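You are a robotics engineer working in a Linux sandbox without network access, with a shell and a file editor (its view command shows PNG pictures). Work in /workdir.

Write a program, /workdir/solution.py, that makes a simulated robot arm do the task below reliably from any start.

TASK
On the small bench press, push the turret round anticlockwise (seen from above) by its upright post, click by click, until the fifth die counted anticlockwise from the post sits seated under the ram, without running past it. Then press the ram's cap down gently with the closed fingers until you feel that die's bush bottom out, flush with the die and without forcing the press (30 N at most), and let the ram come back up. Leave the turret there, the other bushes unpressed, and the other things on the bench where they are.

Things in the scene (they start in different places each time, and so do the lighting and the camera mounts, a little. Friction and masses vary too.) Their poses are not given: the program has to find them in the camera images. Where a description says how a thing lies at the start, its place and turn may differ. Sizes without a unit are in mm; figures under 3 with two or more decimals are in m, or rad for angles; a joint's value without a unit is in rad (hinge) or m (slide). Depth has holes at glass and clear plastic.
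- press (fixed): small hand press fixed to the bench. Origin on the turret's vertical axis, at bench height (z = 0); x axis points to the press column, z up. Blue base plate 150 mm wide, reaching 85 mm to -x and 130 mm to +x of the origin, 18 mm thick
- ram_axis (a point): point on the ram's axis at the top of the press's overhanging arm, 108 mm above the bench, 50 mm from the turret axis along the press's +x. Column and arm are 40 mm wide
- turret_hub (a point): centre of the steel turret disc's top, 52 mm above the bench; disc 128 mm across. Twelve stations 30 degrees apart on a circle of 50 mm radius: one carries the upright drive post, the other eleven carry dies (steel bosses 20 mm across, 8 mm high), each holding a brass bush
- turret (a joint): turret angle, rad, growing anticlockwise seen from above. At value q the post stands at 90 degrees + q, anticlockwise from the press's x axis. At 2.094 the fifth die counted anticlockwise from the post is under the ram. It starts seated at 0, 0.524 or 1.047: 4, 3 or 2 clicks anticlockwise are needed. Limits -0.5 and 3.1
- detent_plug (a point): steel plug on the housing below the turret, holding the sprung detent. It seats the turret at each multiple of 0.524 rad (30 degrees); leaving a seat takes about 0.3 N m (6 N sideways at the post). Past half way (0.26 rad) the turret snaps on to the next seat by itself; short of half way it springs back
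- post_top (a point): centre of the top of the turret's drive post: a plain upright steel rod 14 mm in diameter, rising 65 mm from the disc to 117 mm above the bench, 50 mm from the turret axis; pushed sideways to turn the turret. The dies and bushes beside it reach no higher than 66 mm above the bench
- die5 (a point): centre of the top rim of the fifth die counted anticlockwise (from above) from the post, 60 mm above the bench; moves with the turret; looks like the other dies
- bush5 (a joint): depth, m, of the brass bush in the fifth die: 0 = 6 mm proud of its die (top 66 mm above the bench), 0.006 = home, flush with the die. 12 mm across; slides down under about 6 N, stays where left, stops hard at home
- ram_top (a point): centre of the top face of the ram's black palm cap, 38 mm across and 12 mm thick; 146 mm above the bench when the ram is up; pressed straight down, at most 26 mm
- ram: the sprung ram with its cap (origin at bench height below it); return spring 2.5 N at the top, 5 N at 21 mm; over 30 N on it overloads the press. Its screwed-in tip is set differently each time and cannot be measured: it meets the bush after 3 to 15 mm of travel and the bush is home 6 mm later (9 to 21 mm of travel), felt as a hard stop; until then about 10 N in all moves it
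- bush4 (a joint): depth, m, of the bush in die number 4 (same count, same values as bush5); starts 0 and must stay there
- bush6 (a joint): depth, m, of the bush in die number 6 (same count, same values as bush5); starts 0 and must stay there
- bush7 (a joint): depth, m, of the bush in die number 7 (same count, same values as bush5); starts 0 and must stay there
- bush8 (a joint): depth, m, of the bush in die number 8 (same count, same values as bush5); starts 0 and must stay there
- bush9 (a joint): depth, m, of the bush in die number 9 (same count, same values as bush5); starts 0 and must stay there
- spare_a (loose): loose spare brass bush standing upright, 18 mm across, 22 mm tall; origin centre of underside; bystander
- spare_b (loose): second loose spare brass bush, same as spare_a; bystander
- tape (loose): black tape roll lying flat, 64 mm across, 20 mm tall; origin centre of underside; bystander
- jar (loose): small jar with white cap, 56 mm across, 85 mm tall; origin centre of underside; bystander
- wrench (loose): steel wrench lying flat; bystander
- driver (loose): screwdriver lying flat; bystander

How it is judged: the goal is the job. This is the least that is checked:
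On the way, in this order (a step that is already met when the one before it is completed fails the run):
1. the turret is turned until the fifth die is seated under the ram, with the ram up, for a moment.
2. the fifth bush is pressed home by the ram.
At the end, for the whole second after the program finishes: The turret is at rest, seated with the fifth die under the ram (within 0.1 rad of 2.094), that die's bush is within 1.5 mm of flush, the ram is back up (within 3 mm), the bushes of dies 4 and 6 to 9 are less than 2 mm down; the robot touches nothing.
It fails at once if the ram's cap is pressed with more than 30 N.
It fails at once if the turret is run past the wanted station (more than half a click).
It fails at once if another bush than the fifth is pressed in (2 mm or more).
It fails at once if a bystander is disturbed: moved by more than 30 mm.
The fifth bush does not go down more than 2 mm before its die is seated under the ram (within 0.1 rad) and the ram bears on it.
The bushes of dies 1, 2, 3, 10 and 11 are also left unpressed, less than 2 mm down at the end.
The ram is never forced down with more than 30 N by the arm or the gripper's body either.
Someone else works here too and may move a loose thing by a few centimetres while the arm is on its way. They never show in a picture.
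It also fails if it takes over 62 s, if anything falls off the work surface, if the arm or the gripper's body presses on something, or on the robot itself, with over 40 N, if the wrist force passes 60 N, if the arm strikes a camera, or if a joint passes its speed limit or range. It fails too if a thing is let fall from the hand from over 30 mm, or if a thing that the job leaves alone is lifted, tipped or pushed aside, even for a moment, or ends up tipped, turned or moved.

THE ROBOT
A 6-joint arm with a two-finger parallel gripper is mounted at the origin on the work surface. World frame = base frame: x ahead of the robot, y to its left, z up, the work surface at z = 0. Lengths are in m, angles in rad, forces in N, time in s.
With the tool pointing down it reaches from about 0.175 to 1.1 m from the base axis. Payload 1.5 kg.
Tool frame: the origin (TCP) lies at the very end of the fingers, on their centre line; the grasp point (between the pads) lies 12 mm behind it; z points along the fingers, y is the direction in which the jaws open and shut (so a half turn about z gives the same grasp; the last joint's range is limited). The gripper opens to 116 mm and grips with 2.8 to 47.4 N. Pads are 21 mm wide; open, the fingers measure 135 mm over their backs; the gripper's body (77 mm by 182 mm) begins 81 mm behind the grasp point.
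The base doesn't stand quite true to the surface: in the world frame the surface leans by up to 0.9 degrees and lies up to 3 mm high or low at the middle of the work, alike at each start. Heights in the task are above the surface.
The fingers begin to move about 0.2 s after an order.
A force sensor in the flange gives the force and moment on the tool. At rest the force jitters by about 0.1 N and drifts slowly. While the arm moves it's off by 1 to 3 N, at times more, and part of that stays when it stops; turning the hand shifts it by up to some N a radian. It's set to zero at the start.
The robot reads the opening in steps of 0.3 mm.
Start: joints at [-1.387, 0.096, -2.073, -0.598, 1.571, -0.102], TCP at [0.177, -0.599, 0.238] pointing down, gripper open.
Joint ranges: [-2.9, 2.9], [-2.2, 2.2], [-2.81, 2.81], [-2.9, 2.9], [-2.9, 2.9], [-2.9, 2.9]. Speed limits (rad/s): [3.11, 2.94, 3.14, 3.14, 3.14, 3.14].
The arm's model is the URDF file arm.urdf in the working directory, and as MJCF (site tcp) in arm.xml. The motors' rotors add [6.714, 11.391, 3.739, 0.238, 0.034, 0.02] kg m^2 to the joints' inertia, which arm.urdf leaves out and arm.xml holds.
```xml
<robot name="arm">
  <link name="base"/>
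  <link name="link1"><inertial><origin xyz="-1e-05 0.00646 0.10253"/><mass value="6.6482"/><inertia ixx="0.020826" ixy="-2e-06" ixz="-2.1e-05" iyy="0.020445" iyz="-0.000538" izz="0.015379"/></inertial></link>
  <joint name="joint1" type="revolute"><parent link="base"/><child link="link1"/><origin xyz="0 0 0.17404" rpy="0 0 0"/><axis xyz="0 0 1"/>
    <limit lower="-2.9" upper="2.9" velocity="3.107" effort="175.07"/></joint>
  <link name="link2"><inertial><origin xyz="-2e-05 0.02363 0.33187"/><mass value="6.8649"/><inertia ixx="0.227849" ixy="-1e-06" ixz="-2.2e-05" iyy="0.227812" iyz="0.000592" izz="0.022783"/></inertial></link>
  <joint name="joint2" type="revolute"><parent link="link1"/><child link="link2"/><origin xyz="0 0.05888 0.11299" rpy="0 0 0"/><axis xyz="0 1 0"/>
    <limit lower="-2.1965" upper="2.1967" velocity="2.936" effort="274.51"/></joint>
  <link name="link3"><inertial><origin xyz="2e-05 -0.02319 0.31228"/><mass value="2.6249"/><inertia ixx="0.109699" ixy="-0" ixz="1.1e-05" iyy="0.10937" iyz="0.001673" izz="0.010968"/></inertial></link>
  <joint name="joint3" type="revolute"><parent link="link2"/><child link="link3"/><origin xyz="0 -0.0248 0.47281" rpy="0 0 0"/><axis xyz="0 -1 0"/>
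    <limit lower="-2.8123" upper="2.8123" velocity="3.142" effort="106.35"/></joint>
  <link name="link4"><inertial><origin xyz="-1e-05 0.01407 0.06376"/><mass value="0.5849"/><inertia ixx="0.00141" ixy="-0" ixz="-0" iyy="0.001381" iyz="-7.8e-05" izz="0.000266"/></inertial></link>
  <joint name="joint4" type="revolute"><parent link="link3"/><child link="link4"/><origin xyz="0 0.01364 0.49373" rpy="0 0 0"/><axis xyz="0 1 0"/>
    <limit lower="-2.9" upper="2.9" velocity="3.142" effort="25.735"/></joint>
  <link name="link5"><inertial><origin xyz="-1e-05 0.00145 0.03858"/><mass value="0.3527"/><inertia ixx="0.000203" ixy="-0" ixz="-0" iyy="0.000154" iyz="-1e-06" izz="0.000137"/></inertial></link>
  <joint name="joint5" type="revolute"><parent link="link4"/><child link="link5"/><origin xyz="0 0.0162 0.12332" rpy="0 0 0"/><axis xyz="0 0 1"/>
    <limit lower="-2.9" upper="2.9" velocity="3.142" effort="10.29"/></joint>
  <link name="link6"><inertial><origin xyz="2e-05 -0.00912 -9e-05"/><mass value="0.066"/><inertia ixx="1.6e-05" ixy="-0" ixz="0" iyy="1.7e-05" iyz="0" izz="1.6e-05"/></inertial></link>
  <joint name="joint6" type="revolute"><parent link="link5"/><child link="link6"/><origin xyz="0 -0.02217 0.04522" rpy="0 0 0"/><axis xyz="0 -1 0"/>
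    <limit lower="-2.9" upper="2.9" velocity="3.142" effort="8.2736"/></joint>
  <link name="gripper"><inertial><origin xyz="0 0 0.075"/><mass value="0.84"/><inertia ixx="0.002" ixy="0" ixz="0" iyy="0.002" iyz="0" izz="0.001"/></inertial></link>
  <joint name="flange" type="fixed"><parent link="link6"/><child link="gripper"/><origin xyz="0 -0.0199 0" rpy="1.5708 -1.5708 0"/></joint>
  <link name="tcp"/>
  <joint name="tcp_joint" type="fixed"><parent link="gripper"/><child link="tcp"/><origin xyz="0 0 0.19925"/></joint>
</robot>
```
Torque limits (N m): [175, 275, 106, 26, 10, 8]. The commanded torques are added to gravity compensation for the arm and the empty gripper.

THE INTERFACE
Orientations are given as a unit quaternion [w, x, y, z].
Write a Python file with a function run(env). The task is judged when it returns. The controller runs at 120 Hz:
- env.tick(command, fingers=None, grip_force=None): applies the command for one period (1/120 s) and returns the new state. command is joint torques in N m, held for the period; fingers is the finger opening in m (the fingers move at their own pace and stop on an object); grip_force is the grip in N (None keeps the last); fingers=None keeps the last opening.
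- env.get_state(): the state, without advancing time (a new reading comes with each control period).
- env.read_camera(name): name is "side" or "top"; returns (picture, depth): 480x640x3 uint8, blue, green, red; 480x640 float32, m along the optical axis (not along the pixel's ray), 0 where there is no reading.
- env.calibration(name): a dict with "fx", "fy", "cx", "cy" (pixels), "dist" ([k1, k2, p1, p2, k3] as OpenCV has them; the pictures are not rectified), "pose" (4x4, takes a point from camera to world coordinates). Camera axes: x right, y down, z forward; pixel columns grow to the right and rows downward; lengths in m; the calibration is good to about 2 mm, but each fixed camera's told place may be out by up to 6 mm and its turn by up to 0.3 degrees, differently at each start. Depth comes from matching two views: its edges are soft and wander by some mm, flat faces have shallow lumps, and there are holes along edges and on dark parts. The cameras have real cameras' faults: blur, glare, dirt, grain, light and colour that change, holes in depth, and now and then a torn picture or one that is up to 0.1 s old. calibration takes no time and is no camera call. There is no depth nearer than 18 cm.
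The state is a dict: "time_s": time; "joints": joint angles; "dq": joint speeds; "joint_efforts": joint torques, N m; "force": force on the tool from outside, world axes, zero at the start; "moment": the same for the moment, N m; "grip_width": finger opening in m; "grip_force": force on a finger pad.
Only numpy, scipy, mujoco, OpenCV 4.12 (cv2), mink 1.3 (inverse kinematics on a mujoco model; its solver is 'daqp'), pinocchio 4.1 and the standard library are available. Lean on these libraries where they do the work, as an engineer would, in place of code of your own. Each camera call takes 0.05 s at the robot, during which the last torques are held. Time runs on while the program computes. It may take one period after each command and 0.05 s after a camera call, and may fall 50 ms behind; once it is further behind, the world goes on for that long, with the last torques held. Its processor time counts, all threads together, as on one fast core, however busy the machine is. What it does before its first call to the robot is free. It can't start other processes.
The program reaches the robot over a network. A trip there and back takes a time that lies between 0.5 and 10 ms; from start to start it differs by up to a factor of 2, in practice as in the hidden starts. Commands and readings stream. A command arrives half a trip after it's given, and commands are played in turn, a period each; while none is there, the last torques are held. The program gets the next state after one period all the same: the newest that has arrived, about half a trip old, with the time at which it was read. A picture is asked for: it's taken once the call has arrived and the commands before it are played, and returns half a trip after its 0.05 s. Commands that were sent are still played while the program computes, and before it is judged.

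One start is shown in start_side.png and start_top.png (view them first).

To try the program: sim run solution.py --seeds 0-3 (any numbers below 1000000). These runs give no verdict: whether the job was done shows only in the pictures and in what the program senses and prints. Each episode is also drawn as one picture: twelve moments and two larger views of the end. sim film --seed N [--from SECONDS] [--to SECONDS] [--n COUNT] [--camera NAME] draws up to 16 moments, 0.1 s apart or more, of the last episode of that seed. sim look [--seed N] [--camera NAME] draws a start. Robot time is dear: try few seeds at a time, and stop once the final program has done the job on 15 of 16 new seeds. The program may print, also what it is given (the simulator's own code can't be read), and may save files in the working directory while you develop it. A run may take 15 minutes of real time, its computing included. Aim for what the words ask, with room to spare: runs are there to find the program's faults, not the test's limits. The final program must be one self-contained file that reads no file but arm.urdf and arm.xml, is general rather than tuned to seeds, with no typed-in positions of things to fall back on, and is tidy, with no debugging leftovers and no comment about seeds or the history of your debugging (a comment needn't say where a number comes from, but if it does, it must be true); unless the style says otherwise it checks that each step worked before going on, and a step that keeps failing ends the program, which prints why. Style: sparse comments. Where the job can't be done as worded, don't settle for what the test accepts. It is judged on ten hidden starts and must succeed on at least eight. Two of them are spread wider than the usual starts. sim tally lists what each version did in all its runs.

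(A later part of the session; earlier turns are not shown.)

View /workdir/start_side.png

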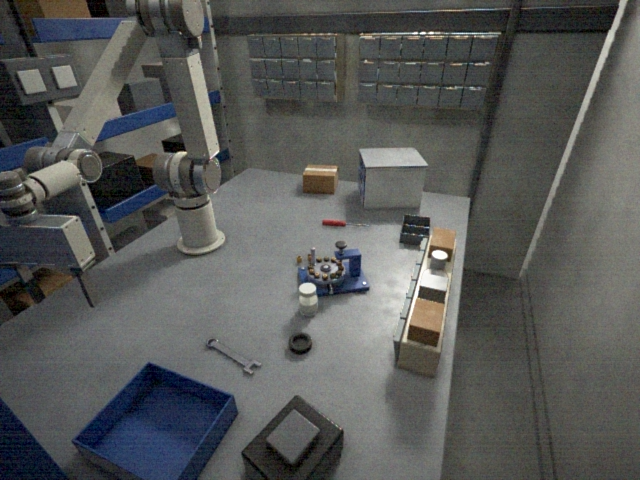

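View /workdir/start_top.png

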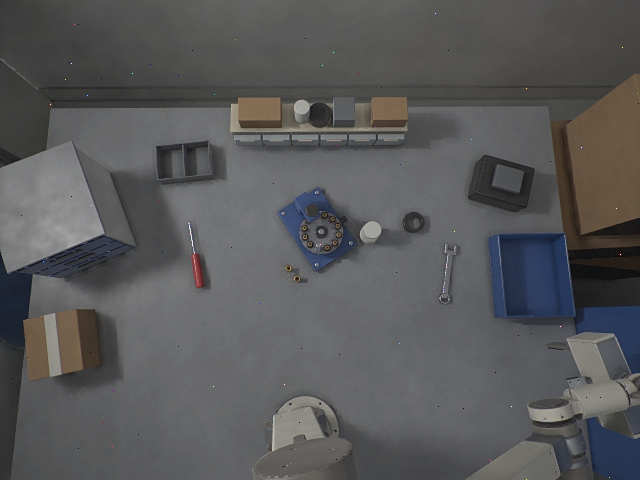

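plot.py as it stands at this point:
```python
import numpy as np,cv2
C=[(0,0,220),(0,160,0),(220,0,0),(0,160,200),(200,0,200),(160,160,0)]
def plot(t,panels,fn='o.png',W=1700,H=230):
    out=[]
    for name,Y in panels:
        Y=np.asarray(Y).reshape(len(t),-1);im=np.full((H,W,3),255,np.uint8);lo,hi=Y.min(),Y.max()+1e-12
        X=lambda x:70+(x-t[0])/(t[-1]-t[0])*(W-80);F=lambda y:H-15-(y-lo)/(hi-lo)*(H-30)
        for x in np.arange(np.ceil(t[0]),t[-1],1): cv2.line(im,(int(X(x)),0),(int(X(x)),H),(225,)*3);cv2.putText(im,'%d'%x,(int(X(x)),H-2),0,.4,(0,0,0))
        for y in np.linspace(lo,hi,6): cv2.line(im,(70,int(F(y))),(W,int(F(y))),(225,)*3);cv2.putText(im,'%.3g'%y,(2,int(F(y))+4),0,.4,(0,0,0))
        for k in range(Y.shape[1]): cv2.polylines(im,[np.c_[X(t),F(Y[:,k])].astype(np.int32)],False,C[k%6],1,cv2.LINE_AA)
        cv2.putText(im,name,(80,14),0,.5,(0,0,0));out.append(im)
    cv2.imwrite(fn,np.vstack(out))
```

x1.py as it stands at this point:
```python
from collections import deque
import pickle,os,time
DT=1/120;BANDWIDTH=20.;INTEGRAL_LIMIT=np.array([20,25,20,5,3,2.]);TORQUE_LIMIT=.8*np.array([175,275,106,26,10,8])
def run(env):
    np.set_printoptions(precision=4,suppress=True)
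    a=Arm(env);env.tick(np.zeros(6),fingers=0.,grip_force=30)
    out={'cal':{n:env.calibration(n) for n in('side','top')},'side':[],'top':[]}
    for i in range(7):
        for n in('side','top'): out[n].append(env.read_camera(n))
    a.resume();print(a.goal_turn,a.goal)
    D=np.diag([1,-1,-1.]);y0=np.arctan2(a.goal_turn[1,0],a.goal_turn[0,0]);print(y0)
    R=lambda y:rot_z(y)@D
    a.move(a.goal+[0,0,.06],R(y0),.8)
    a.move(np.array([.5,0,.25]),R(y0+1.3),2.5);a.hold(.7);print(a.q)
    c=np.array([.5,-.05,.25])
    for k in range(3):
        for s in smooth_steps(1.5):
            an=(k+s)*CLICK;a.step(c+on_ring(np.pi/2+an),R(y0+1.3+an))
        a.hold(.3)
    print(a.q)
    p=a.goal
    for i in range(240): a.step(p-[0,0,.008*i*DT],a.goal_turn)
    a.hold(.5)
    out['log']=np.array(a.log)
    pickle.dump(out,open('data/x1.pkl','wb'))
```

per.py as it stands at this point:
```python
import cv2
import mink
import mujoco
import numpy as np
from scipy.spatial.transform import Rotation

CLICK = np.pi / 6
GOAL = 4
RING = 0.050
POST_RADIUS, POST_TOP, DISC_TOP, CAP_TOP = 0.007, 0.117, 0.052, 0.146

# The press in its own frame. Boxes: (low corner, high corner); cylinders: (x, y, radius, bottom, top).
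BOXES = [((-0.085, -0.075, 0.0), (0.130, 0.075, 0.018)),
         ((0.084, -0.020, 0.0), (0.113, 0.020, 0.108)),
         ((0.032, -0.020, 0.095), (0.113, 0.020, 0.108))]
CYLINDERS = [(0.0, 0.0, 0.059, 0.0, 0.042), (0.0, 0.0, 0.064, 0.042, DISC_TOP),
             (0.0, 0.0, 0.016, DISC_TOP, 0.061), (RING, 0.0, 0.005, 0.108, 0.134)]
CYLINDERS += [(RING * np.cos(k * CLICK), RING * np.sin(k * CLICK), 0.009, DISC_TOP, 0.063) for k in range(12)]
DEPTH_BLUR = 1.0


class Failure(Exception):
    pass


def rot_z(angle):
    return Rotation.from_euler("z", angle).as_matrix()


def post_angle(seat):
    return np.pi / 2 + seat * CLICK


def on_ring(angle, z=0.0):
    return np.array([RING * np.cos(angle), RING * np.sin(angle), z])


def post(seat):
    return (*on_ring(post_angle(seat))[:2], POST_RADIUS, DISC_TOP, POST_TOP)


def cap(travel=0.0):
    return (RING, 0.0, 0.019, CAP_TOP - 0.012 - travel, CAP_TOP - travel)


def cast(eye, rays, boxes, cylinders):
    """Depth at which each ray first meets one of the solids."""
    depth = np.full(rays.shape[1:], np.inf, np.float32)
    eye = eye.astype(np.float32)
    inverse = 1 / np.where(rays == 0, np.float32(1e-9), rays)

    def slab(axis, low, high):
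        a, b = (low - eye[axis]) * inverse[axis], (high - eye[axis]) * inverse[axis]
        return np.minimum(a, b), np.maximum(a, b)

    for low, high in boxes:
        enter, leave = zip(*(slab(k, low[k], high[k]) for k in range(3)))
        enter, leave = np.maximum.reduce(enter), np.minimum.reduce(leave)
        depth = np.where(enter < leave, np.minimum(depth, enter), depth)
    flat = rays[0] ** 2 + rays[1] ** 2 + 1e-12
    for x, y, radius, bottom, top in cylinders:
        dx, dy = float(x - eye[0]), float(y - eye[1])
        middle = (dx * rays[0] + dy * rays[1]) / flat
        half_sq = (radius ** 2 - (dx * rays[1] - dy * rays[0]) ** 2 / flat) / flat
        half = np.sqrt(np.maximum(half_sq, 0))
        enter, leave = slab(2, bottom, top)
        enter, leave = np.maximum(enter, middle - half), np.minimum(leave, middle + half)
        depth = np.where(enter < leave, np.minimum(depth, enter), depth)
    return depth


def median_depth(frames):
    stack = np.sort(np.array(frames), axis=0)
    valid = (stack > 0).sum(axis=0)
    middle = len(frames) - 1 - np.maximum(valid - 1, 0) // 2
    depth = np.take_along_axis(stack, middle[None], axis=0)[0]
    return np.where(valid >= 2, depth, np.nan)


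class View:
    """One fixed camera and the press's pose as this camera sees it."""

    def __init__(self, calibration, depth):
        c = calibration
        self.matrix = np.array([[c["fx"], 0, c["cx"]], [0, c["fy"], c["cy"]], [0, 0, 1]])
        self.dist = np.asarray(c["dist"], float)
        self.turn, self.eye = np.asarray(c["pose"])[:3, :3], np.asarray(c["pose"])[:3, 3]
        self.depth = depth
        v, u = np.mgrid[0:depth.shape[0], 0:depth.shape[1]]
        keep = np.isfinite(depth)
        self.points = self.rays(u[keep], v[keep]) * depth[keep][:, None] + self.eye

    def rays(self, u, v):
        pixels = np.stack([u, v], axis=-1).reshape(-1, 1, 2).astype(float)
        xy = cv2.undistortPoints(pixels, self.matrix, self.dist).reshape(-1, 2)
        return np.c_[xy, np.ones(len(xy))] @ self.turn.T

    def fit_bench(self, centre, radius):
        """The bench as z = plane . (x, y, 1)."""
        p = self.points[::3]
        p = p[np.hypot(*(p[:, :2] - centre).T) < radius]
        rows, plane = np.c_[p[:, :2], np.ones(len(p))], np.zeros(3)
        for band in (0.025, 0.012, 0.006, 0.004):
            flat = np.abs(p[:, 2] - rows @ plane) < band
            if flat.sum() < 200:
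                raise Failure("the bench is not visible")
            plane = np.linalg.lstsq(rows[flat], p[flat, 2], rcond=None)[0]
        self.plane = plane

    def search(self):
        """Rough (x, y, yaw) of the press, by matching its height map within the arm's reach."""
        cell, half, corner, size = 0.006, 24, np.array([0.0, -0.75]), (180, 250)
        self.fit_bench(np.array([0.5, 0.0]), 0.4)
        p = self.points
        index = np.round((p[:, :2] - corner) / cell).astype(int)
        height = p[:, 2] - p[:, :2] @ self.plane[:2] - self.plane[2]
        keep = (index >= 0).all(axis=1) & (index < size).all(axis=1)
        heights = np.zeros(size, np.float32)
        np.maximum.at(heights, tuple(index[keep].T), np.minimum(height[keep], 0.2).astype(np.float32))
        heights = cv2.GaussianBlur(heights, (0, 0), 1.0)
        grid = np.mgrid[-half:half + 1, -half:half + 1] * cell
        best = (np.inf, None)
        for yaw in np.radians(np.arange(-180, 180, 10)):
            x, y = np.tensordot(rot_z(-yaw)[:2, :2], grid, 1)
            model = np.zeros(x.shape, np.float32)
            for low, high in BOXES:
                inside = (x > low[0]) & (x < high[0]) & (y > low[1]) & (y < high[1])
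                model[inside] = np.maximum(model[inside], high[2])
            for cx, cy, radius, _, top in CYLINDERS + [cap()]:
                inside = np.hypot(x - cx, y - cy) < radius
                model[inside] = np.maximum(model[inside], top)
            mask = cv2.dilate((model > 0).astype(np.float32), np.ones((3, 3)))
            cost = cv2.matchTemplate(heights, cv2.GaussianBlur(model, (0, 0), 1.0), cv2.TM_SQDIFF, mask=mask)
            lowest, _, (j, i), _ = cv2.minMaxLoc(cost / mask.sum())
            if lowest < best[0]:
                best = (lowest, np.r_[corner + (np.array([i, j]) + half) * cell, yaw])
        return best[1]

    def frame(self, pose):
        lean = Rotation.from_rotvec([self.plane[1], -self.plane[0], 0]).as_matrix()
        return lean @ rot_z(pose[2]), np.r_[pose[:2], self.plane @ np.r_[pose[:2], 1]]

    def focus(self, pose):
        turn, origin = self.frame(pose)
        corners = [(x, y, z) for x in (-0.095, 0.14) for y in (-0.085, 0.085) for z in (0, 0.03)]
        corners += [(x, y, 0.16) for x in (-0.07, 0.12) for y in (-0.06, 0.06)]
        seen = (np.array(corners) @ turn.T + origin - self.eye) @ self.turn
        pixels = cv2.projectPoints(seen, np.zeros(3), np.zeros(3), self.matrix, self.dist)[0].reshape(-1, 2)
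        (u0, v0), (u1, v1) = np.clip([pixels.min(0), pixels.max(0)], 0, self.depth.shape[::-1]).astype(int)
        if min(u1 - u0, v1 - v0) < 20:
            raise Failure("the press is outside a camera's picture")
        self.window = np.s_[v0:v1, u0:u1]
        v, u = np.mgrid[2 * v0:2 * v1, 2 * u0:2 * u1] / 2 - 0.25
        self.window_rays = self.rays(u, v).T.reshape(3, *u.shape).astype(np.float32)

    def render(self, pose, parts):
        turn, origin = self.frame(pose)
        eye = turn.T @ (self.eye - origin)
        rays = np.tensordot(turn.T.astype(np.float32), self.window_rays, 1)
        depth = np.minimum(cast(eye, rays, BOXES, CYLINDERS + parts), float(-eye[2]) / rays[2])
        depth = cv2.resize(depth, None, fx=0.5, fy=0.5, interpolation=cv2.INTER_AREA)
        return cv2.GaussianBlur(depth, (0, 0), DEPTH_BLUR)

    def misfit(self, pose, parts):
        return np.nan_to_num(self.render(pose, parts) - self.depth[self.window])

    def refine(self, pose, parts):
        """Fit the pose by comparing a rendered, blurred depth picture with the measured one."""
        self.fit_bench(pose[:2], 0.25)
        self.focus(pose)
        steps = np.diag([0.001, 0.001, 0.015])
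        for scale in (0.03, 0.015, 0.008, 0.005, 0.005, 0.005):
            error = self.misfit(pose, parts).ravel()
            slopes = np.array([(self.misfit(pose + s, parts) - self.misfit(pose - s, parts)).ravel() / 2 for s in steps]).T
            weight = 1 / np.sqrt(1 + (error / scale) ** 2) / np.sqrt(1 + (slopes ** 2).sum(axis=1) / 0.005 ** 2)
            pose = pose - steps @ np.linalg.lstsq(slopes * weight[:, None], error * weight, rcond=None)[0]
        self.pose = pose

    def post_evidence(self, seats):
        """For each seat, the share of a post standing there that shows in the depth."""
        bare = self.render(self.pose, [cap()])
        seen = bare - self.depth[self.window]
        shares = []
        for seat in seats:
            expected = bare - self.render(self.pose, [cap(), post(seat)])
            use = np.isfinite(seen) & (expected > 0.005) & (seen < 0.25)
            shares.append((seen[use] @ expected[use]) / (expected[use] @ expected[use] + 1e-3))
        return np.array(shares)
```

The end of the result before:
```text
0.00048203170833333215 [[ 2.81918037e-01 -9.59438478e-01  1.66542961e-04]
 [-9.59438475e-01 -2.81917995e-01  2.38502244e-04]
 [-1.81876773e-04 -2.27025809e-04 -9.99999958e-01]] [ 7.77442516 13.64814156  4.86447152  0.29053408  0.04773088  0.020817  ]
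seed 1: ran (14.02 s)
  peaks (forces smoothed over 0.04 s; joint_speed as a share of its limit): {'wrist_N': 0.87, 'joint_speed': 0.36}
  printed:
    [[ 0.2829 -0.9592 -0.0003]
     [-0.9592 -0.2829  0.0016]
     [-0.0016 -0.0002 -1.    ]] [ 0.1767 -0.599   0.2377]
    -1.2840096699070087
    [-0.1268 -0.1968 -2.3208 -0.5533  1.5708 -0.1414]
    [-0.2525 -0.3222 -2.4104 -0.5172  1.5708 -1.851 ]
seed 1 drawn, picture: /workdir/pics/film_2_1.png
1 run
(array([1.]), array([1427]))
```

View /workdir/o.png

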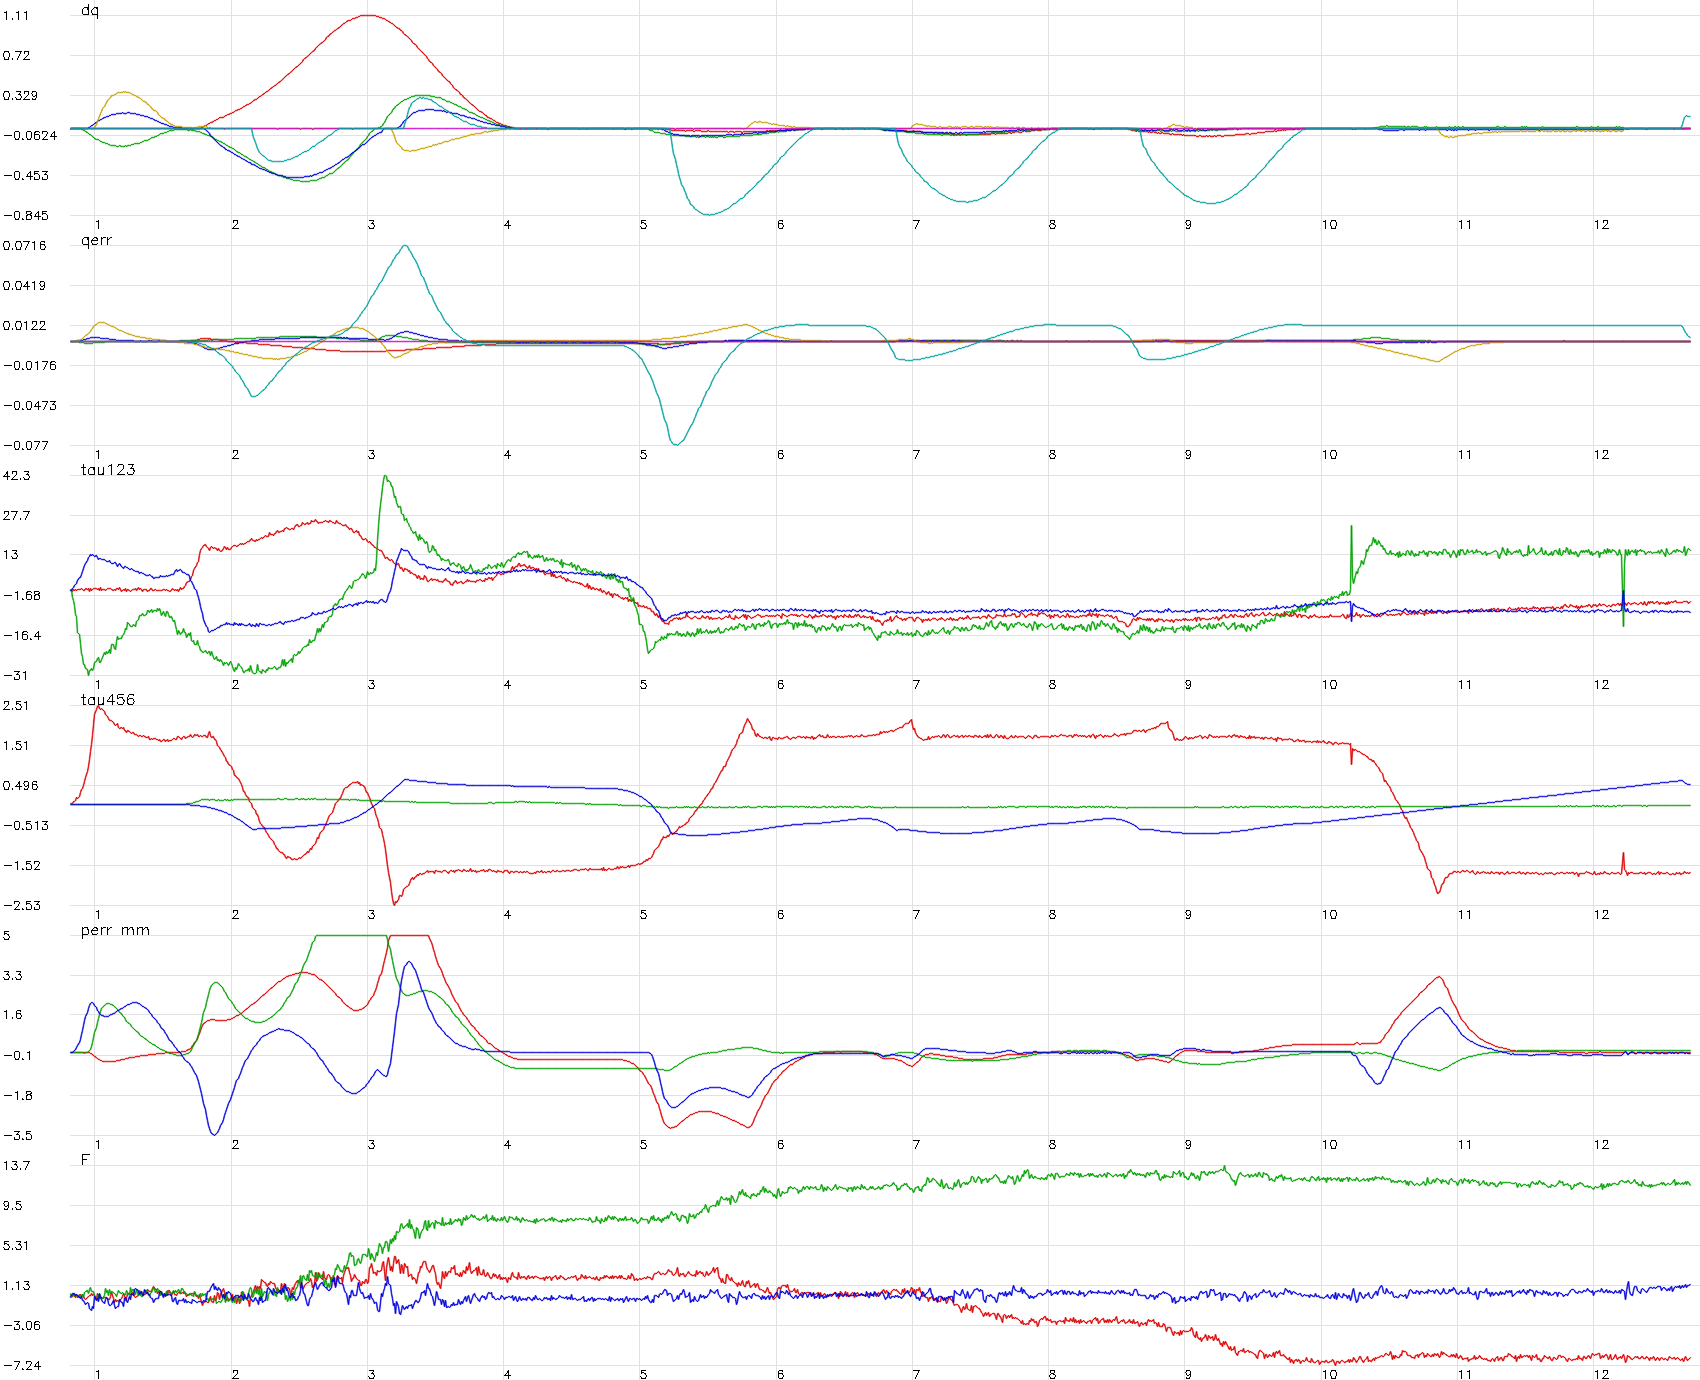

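```bash
cd /workdir; python3 - <<'E'
import pickle,numpy as np,mujoco
from scipy.ndimage import gaussian_filter1d as g
L=pickle.load(open('data/x1.pkl','rb'))['log']
m=mujoco.MjModel.from_xml_path('arm.xml');m.opt.gravity[:]=0;d=mujoco.MjData(m)
dq=g(L[:,7:13],3,axis=0);dd=np.gradient(dq,axis=0)*120;T=[]
for i in range(len(L)):
    d.qpos[:]=L[i,1:7];d.qvel[:]=dq[i];d.qacc[:]=dd[i];mujoco.mj_inverse(m,d);T.append(d.qfrc_inverse.copy())
T=np.array(T);tau=g(L[:,19:25],3,axis=0)
for j in(0,1,2,3,5):
  k=abs(dq[:,j])>.012
  R=np.roll(tau,1,0)-T
  A=np.c_[np.sign(dq[k,j]),dq[k,j],np.ones(k.sum())];w=np.linalg.lstsq(A,R[k,j],rcond=None)[0];print(j,w,(A@w-R[k,j]).std())
E
cat > arm.py <<'E'


def smooth_steps(seconds):
    t = np.linspace(0, 1, round(seconds / DT) + 1)[1:]
    return t ** 3 * (10 - 15 * t + 6 * t * t)


def cylindrical(position):
    return np.array([np.hypot(*position[:2]), np.arctan2(position[1], position[0]), position[2]])


class Arm:
    """Torque control of a downward-pointing tool, given by its position and yaw."""

    def __init__(self, env):
        self.env = env
        self.model = mujoco.MjModel.from_xml_path("arm.xml")
        self.model.opt.gravity[:] = 0
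        self.data = mujoco.MjData(self.model)
        self.ik = mink.Configuration(self.model)
        self.task = mink.FrameTask("tcp", "site", position_cost=1.0, orientation_cost=0.3)
        self.limits = [mink.ConfigurationLimit(self.model)]
        self.mass, self.jacobian = np.zeros((6, 6)), np.zeros((3, 6))
        self.integral, self.force_zero = np.zeros(6), np.zeros(3)
        self.forces = deque(maxlen=24)
        self.sense(env.get_state())
        turn = self.data.site("tcp").xmat
        self.goal, self.yaw = self.position, np.arctan2(turn[3], turn[0])
        self.q_ref, self.dq_ref = self.q.copy(), np.zeros(6)
        self.ik.update(self.q)

    def sense(self, state):
        self.state = state
        self.q, self.dq = np.array(state["joints"]), np.array(state["dq"])
        self.data.qpos[:], self.data.qvel[:] = self.q, self.dq
        mujoco.mj_forward(self.model, self.data)
        mujoco.mj_fullM(self.model, self.data, self.mass)
        mujoco.mj_jacSite(self.model, self.data, self.jacobian, None, self.model.site("tcp").id)
        self.position = self.data.site("tcp").xpos.copy()
        self.forces.append(np.array(state["force"]))
        self.force = np.mean(list(self.forces)[-4:], axis=0) - self.force_zero

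    def step(self, position, yaw, brace=False):
        """One control period; with brace, the wrist joints take up the measured contact force."""
        self.goal, self.yaw = position, yaw
        turn = mink.SO3.from_rpy_radians(np.pi, 0.0, yaw)
        self.task.set_target(mink.SE3.from_rotation_and_translation(turn, position))
        for _ in range(2):
            self.ik.integrate_inplace(mink.solve_ik(self.ik, [self.task], DT, "daqp", 1e-9, limits=self.limits), DT)
        q_ref = self.ik.q
        dq_ref = (q_ref - self.q_ref) / DT
        ddq_ref = np.clip((dq_ref - self.dq_ref) / DT, -4, 4)
        error = self.q_ref - DT * dq_ref - self.q
        self.q_ref, self.dq_ref = q_ref, dq_ref
        spring = self.mass @ (BANDWIDTH ** 2 * error) + EXTRA_STIFFNESS * error
        self.integral = np.clip(self.integral + INTEGRAL_RATE * DT * spring, -FRICTION, FRICTION)
        torque = self.mass @ (ddq_ref + 1.5 * BANDWIDTH * (dq_ref - self.dq)) + self.data.qfrc_bias
        torque += spring + self.integral + 0.8 * FRICTION * np.tanh(dq_ref / 0.003)
        if brace:
            torque -= BRACE * (self.force @ self.jacobian)
        self.torque = np.clip(torque, -TORQUE_LIMIT, TORQUE_LIMIT)
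        self.sense(self.env.tick(self.torque))

    def hold(self, seconds, brace=False):
        for _ in range(round(seconds / DT)):
            self.step(self.goal, self.yaw, brace)

    def tare(self):
        self.hold(0.25)
        self.force_zero = np.mean(self.forces, axis=0)
        self.force = np.zeros(3)

    def rest(self):
        """Leave the arm to its gravity compensation and joint friction."""
        self.integral[:] = 0
        for _ in range(3):
            self.sense(self.env.tick(np.zeros(6)))

    def move(self, position, yaw, seconds, force_limit=None):
        """Swing about the base axis to a pose; False if stopped by the force limit."""
        start, end = np.r_[cylindrical(self.goal), self.yaw], np.r_[cylindrical(position), yaw]
        for s in smooth_steps(seconds):
            radius, azimuth, z, yaw = start + s * (end - start)
            self.step(np.array([radius * np.cos(azimuth), radius * np.sin(azimuth), z]), yaw)
            if force_limit and np.linalg.norm(self.force) > force_limit:
                return False
        return True

    def rise(self, z, seconds=0.8):
        self.move(np.r_[self.goal[:2], z], self.yaw, seconds)

    def travel(self, position, yaw):
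        distance = np.linalg.norm(position - self.goal)
        self.move(position, yaw, max(0.8 + 2.0 * distance, 0.9 * abs(yaw - self.yaw)))

    def creep(self, direction, speed, distance):
        """Advance slowly in a straight line, yielding (distance gone, resisting force) each period."""
        start, sent, ticks = self.goal, 0.0, 0
        while sent < distance:
            ticks += 1
            sent += speed * DT * min(1.0, ticks * DT / 0.15)
            self.step(start + sent * direction, self.yaw, brace=True)
            yield (self.position - start) @ direction, -self.force @ direction


class Job:
    def __init__(self, env):
        self.env = env
        self.arm = Arm(env)
        self.lookout = (np.r_[self.arm.goal[:2], TRAVEL_HEIGHT], self.arm.yaw)
        self.touches = []

    def take_depth(self, count=7):
        self.arm.rest()
        frames = [[self.env.read_camera(name)[1] for name in CAMERAS] for _ in range(count)]
        return [median_depth(stack) for stack in zip(*frames)]

    def locate_press(self):
        self.views = [View(self.env.calibration(name), depth) for name, depth in zip(CAMERAS, self.take_depth())]
        pose = self.views[0].search()
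        for view in self.views:
            view.refine(pose, [cap()])
            pose = view.pose
        seat = self.post_seat()
        for view in self.views:
            view.refine(view.pose, [cap(), post(seat)])
        poses = np.array([view.pose for view in self.views])
        apart = poses[0] - poses[1]
        if np.hypot(*apart[:2]) > 0.03 or abs(apart[2]) > 0.15:
            raise Failure("the cameras disagree on where the press is")
        self.press_yaw = poses[:, 2].mean()
        self.turn = self.views[0].frame(poses.mean(axis=0))[0]
        self.origin = np.mean([view.frame(view.pose)[1] for view in self.views], axis=0)
        print(f"press at {self.origin.round(4)}, yaw {self.press_yaw:.3f}, turret at seat {seat}")
        return seat

    def post_seat(self):
        seats = np.arange(-1, 7)
        evidence = np.mean([view.post_evidence(seats) for view in self.views], axis=0)
        second, best = np.sort(evidence)[-2:]
        if best < 0.35 or best - second < 0.2:
            raise Failure("the post cannot be made out")
        return int(seats[evidence.argmax()])

    def look_again(self):
        """Get out of both cameras' way and read the turret's seat."""
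        self.arm.rise(self.origin[2] + HOVER_HEIGHT)
        self.arm.travel(*self.lookout)
        self.arm.hold(0.1)
        for view, depth in zip(self.views, self.take_depth()):
            view.depth = depth
        return self.post_seat()

    def world(self, point):
        """A point of the press, from the cameras' estimate corrected by the touches on the post."""
        shift = np.zeros(3)
        if self.touches:
            directions, offsets = map(np.array, zip(*self.touches))
            shift = np.linalg.solve(directions.T @ directions + 0.1 * np.eye(3), directions.T @ offsets)
        return self.origin + self.turn @ point + shift

    def hand_yaw(self, wanted):
        """The half turn of this yaw that keeps the last joint nearest the middle of its range."""
        return wanted - np.pi * np.round((wanted - cylindrical(self.origin)[1]) / np.pi)

    def stroke(self, seat):
        """Start point and direction of the straight push from this seat to the next."""
        here, there = (on_ring(post_angle(k), PUSH_HEIGHT) for k in (seat, seat + 1))
        direction = (there - here) / np.linalg.norm(there - here)
        return self.world(here - (REACH + RUN_UP) * direction), self.turn @ direction

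    def click(self, seat):
        """Push the post over one detent; True once it has been felt to snap away."""
        arm = self.arm
        direction = self.stroke(seat)[1]
        arm.tare()
        start = arm.goal
        contact, peak, snapped = 0.0, 0.0, False
        for gone, force in arm.creep(direction, PUSH_SPEED, RUN_UP + 0.028):
            peak = max(peak, force)
            if np.linalg.norm(arm.force) > PUSH_FORCE_LIMIT:
                break
            if peak < DETENT_FORCE and force < TOUCH_FORCE:
                contact = gone
            if peak >= DETENT_FORCE and force < 0.4 * peak and gone > contact + CLICK_TRAVEL:
                snapped = True
                break
        print(f"seat {seat}: contact after {contact * 1e3:.1f} mm, peak {peak:.1f} N, snapped: {snapped}")
        if snapped:
            expected = self.origin + self.turn @ on_ring(post_angle(seat), PUSH_HEIGHT)
            self.touches.append((direction, (start - expected) @ direction + contact + REACH - TOUCH_SINK))
        arm.move(arm.position - 0.004 * direction if snapped else start, arm.yaw, 0.3 if snapped else 1.0)
        return snapped

    def push_round(self, seat):
        """Click on towards the goal, stopping at the first click that is not felt."""
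        arm = self.arm
        last_yaw = self.press_yaw + post_angle(GOAL - 0.5)
        half_sweep = (GOAL - 1 - seat) * CLICK / 2
        yaw = self.hand_yaw(last_yaw - half_sweep) - half_sweep
        start = self.stroke(seat)[0]
        arm.travel(np.r_[start[:2], self.origin[2] + HOVER_HEIGHT], yaw)
        arm.rise(start[2] + POST_TOP - PUSH_HEIGHT + 0.012, 0.7)
        arm.tare()
        if not arm.move(start, yaw, 1.5, force_limit=6.0):
            print("the fingers met something on the way down beside the post")
            return
        while self.click(seat) and seat + 1 < GOAL:
            seat += 1
            arm.move(self.stroke(seat)[0], arm.yaw + CLICK, 0.7)

    def turn_turret(self, seat):
        for _ in range(3):
            if seat >= GOAL:
                break
            self.push_round(seat)
            seat = self.look_again()
        if seat != GOAL:
            raise Failure(f"the turret stands at seat {seat}, not at seat {GOAL}")

    def press_ram(self):
        """Press the cap until the hard stop is felt, and let it up again."""
        arm = self.arm
        down = -self.turn[:, 2]
        start = self.world(np.array([RING, 0.0, CAP_TOP + 0.010]))
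        arm.travel(np.r_[start[:2], self.origin[2] + HOVER_HEIGHT], self.hand_yaw(self.press_yaw))
        arm.move(start, arm.yaw, 0.8)
        arm.tare()
        contact, sliding = 0.0, 0.0
        for gone, force in arm.creep(down, PRESS_SPEED, 0.042):
            if force < TOUCH_FORCE:
                contact = gone
            if force < HOME_FORCE - 4.0:
                sliding = gone
            if force > HOME_FORCE:
                break
        travel = gone - contact
        print(f"ram: contact after {contact * 1e3:.1f} mm, travel {travel * 1e3:.1f} mm, {force:.1f} N, last {1e3*(gone-sliding):.2f}")
        arm.move(start, arm.yaw, 1.6)

    def run(self):
        self.env.tick(np.zeros(6), fingers=0.0, grip_force=30.0)
        seat = self.locate_press()
        self.arm.rise(TRAVEL_HEIGHT, 0.6)
        self.turn_turret(seat)
        self.press_ram()
        print(self.look_again())


def run(env):
    try:
        Job(env).run()
    except Failure as failure:
        print(f"stopped: {failure}")
E
python3 - <<'E'
s=open('per.py').read()
s="from collections import deque\n\n"+s.replace("DEPTH_BLUR = 1.0\n",'''DEPTH_BLUR = 1.0
CAMERAS = ("top", "side")

DT = 1 / 120
BANDWIDTH = 22.0
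INTEGRAL_RATE = 3.0
EXTRA_STIFFNESS = np.array([0.0, 0.0, 0.0, 60.0, 15.0, 6.0])
FRICTION = np.array([10.0, 14.0, 7.5, 1.65, 0.6, 0.5])
BRACE = np.array([0.0, 0.0, 0.0, 0.8, 0.8, 0.0])
TORQUE_LIMIT = 0.8 * np.array([175, 275, 106, 26, 10, 8])

TRAVEL_HEIGHT, HOVER_HEIGHT, PUSH_HEIGHT = 0.28, 0.20, 0.097
REACH = POST_RADIUS + 0.0095
RUN_UP = 0.012
CLICK_TRAVEL = 0.017
TOUCH_SINK = 0.0005
PUSH_SPEED, PRESS_SPEED = 0.015, 0.005
TOUCH_FORCE, DETENT_FORCE, PUSH_FORCE_LIMIT, HOME_FORCE = 1.8, 3.2, 20.0, 17.0
''')+open('arm.py').read()
open('solution.py','w').write(s)
E
cat > dbg.py <<'E'

import pickle,os,traceback
_LOG=[];_DEP=[];_MARK=[]
_step=Arm.step
def _s(self,*a,**k):
    _step(self,*a,**k);s=self.state
    _LOG.append(np.r_[s['time_s'],self.q,self.dq,self.q_ref,self.torque,self.position,self.goal,self.force,s['force'],s['moment']])
Arm.step=_s
_td=Job.take_depth
def _t(self,*a,**k):
    r=_td(self,*a,**k);_DEP.append(r);return r
Job.take_depth=_t
_cr=Arm.creep
def _c(self,*a):
    L=[];_MARK.append(L)
    for x in _cr(self,*a):
        L.append((self.state['time_s'],*x));yield x
Arm.creep=_c
_pe=View.post_evidence
def _p(self,s):
    r=_pe(self,s);print('   ev',r.round(2),self.pose.round(4));return r
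View.post_evidence=_p
_run=run
def run(env):
    try:_run(env)
    finally:
        n='data/r%02d.pkl'%len([f for f in os.listdir('data') if f[0]=='r']);print(n)
        pickle.dump(dict(log=np.array(_LOG),dep=_DEP,creep=_MARK,cal=[env.calibration(n) for n in CAMERAS]),open(n,'wb'))
E
cat > pl.py <<'E'
import pickle,sys;from plot import *
d=pickle.load(open(sys.argv[1],'rb'));L=d['log']
if len(sys.argv)>2: L=L[(L[:,0]>float(sys.argv[2]))&(L[:,0]<float(sys.argv[3]))]
t=L[:,0]
plot(t,[('dq',np.clip(L[:,7:13],-.15,.15)),('tau123',L[:,19:22]),('tau456',L[:,22:25]),('perr mm',1e3*np.clip(L[:,28:31]-L[:,25:28],-.005,.005)),('F',L[:,31:34])])
im=np.full((600,1600,3),255,np.uint8)
for x in range(0,1600,40): cv2.line(im,(x,0),(x,600),(150,)*3 if x%200==0 else (230,)*3)
for y in range(0,600,20): cv2.line(im,(0,y),(1600,y),(150,)*3 if y%100==0 else (230,)*3)
for k,c in enumerate(d['creep']):
    c=np.array(c);cv2.polylines(im,[np.c_[c[:,1]*40000,500-c[:,2]*20].astype(np.int32)],False,C[k%6],1,cv2.LINE_AA)
cv2.imwrite('o2.png',im)
E
cat solution.py dbg.py > dev.py; sim run dev.py --seeds 1; python3 pl.py data/r00.pkl
```

View /workdir/o.png

View /workdir/o2.png

```text
0 [ 9.59585105  8.18900204 -0.03606165] 0.10525369219143102
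1 [13.76192043 14.59330758 -0.10630905] 0.6858730718793385
2 [7.50915719 6.62031214 0.01044906] 0.15350995000979636
3 [1.71879014e+00 5.87028306e-01 1.45576473e-03] 0.02364247921343633
5 [0.49128251 0.32416789 0.00166667] 0.008175950211638035
seed 1: ran (2.46 s, 0.33 s of it while the program computed)
  peaks (forces smoothed over 0.04 s; joint_speed as a share of its limit): {'wrist_N': 0.04, 'joint_speed': 0.0}
  printed:
       ev [-0.12  0.13  0.33  0.02 -0.07 -0.02  0.   -0.01] [0.5815 0.2173 0.257 ]
       ev [-0.08  0.27  0.12 -0.03 -0.04 -0.03  0.01  0.05] [0.5848 0.2129 0.253 ]
    stopped: the post cannot be made out
    data/r00.pkl
seed 1 drawn, picture: /workdir/pics/film_3_1.png
1 run
Traceback (most recent call last):
  File "/workdir/pl.py", line 4, in <module>
    t=L[:,0]
      ~^^^^^
IndexError: too many indices for array: array is 1-dimensional, but 2 were indexed
```

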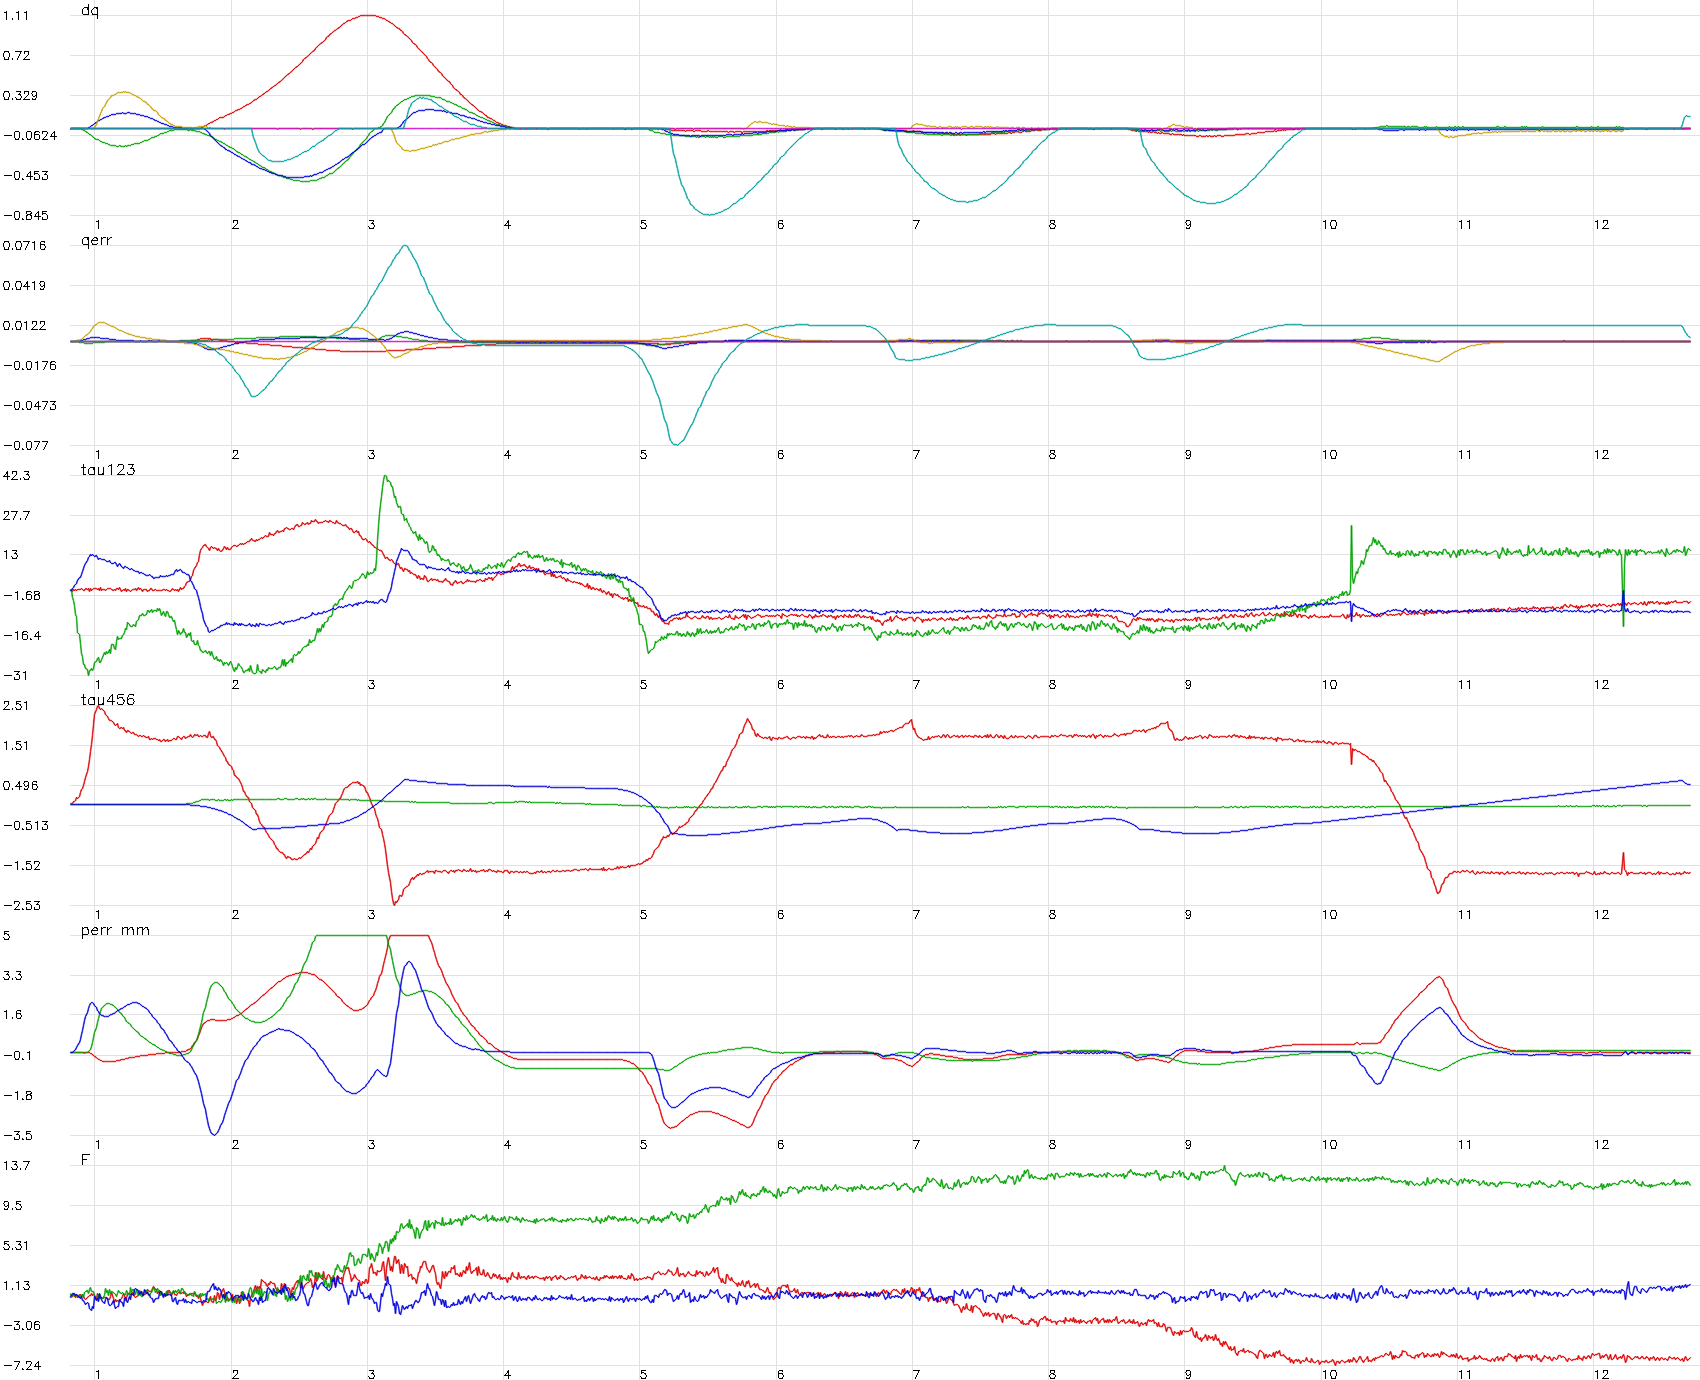

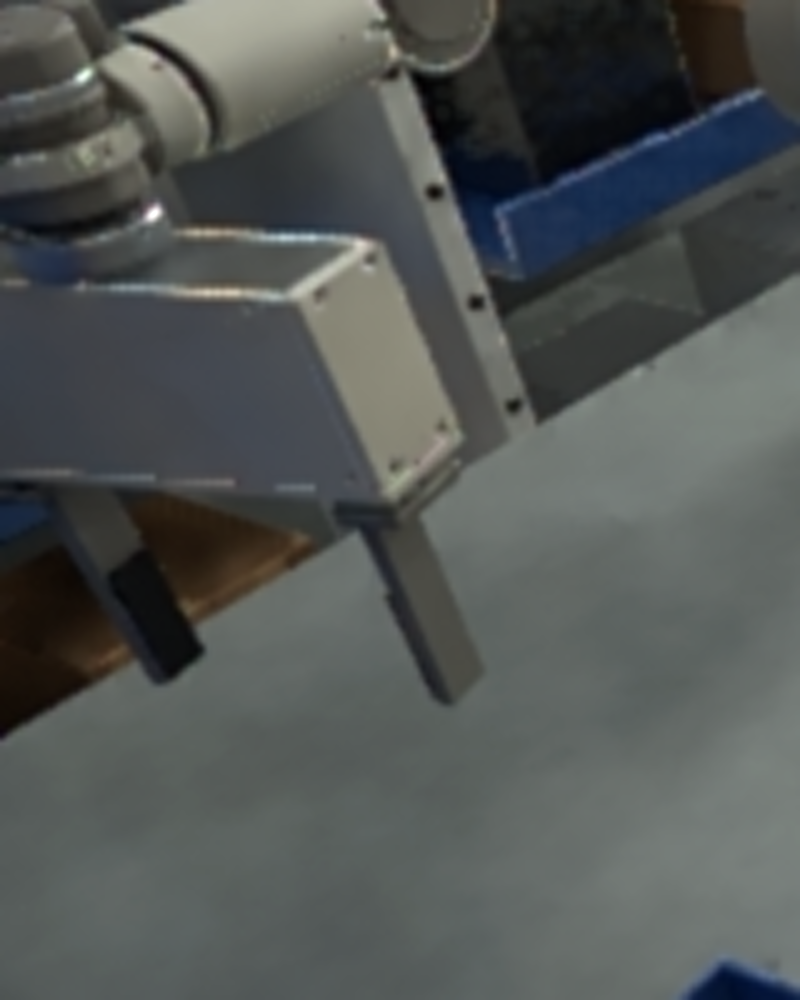

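```bash
cd /workdir; cat > t2.py <<'E'
import pickle,sys
from solution import *
np.set_printoptions(precision=3,suppress=True)
d=pickle.load(open(sys.argv[1],'rb'));seat=int(sys.argv[2]);k=int(sys.argv[3]) if len(sys.argv)>3 else 0
V=[View(c,x) for c,x in zip(d['cal'],d['dep'][k])]
p=V[0].search();rows=[]
for v in V:
    v.refine(p,[cap()]);p=v.pose;print(p,v.post_evidence(range(-1,7)))
    D=v.depth[v.window];R=v.render(p,[cap(),post(seat)]);bench=np.minimum(9,R.max(1,keepdims=True))
    def col(e,s):
        im=cv2.applyColorMap(np.nan_to_num(np.clip(e/s*255,0,255)).astype(np.uint8),cv2.COLORMAP_TURBO);im[np.isnan(e)]=0
        return cv2.resize(im,(600,600),interpolation=0)
    rows.append(np.hstack([col(bench-D,.3),col(bench-R,.3),col(v.render(p,[cap()])-D+.05,.15)]))
cv2.imwrite('o.png',np.vstack(rows))
E
python3 t2.py data/r00.pkl 1
```

View /workdir/o.png

```text
[0.581 0.217 0.257] [-0.123  0.129  0.332  0.017 -0.072 -0.017  0.001 -0.008]
[0.585 0.213 0.253] [-0.085  0.266  0.124 -0.03  -0.035 -0.032  0.013  0.047]
```

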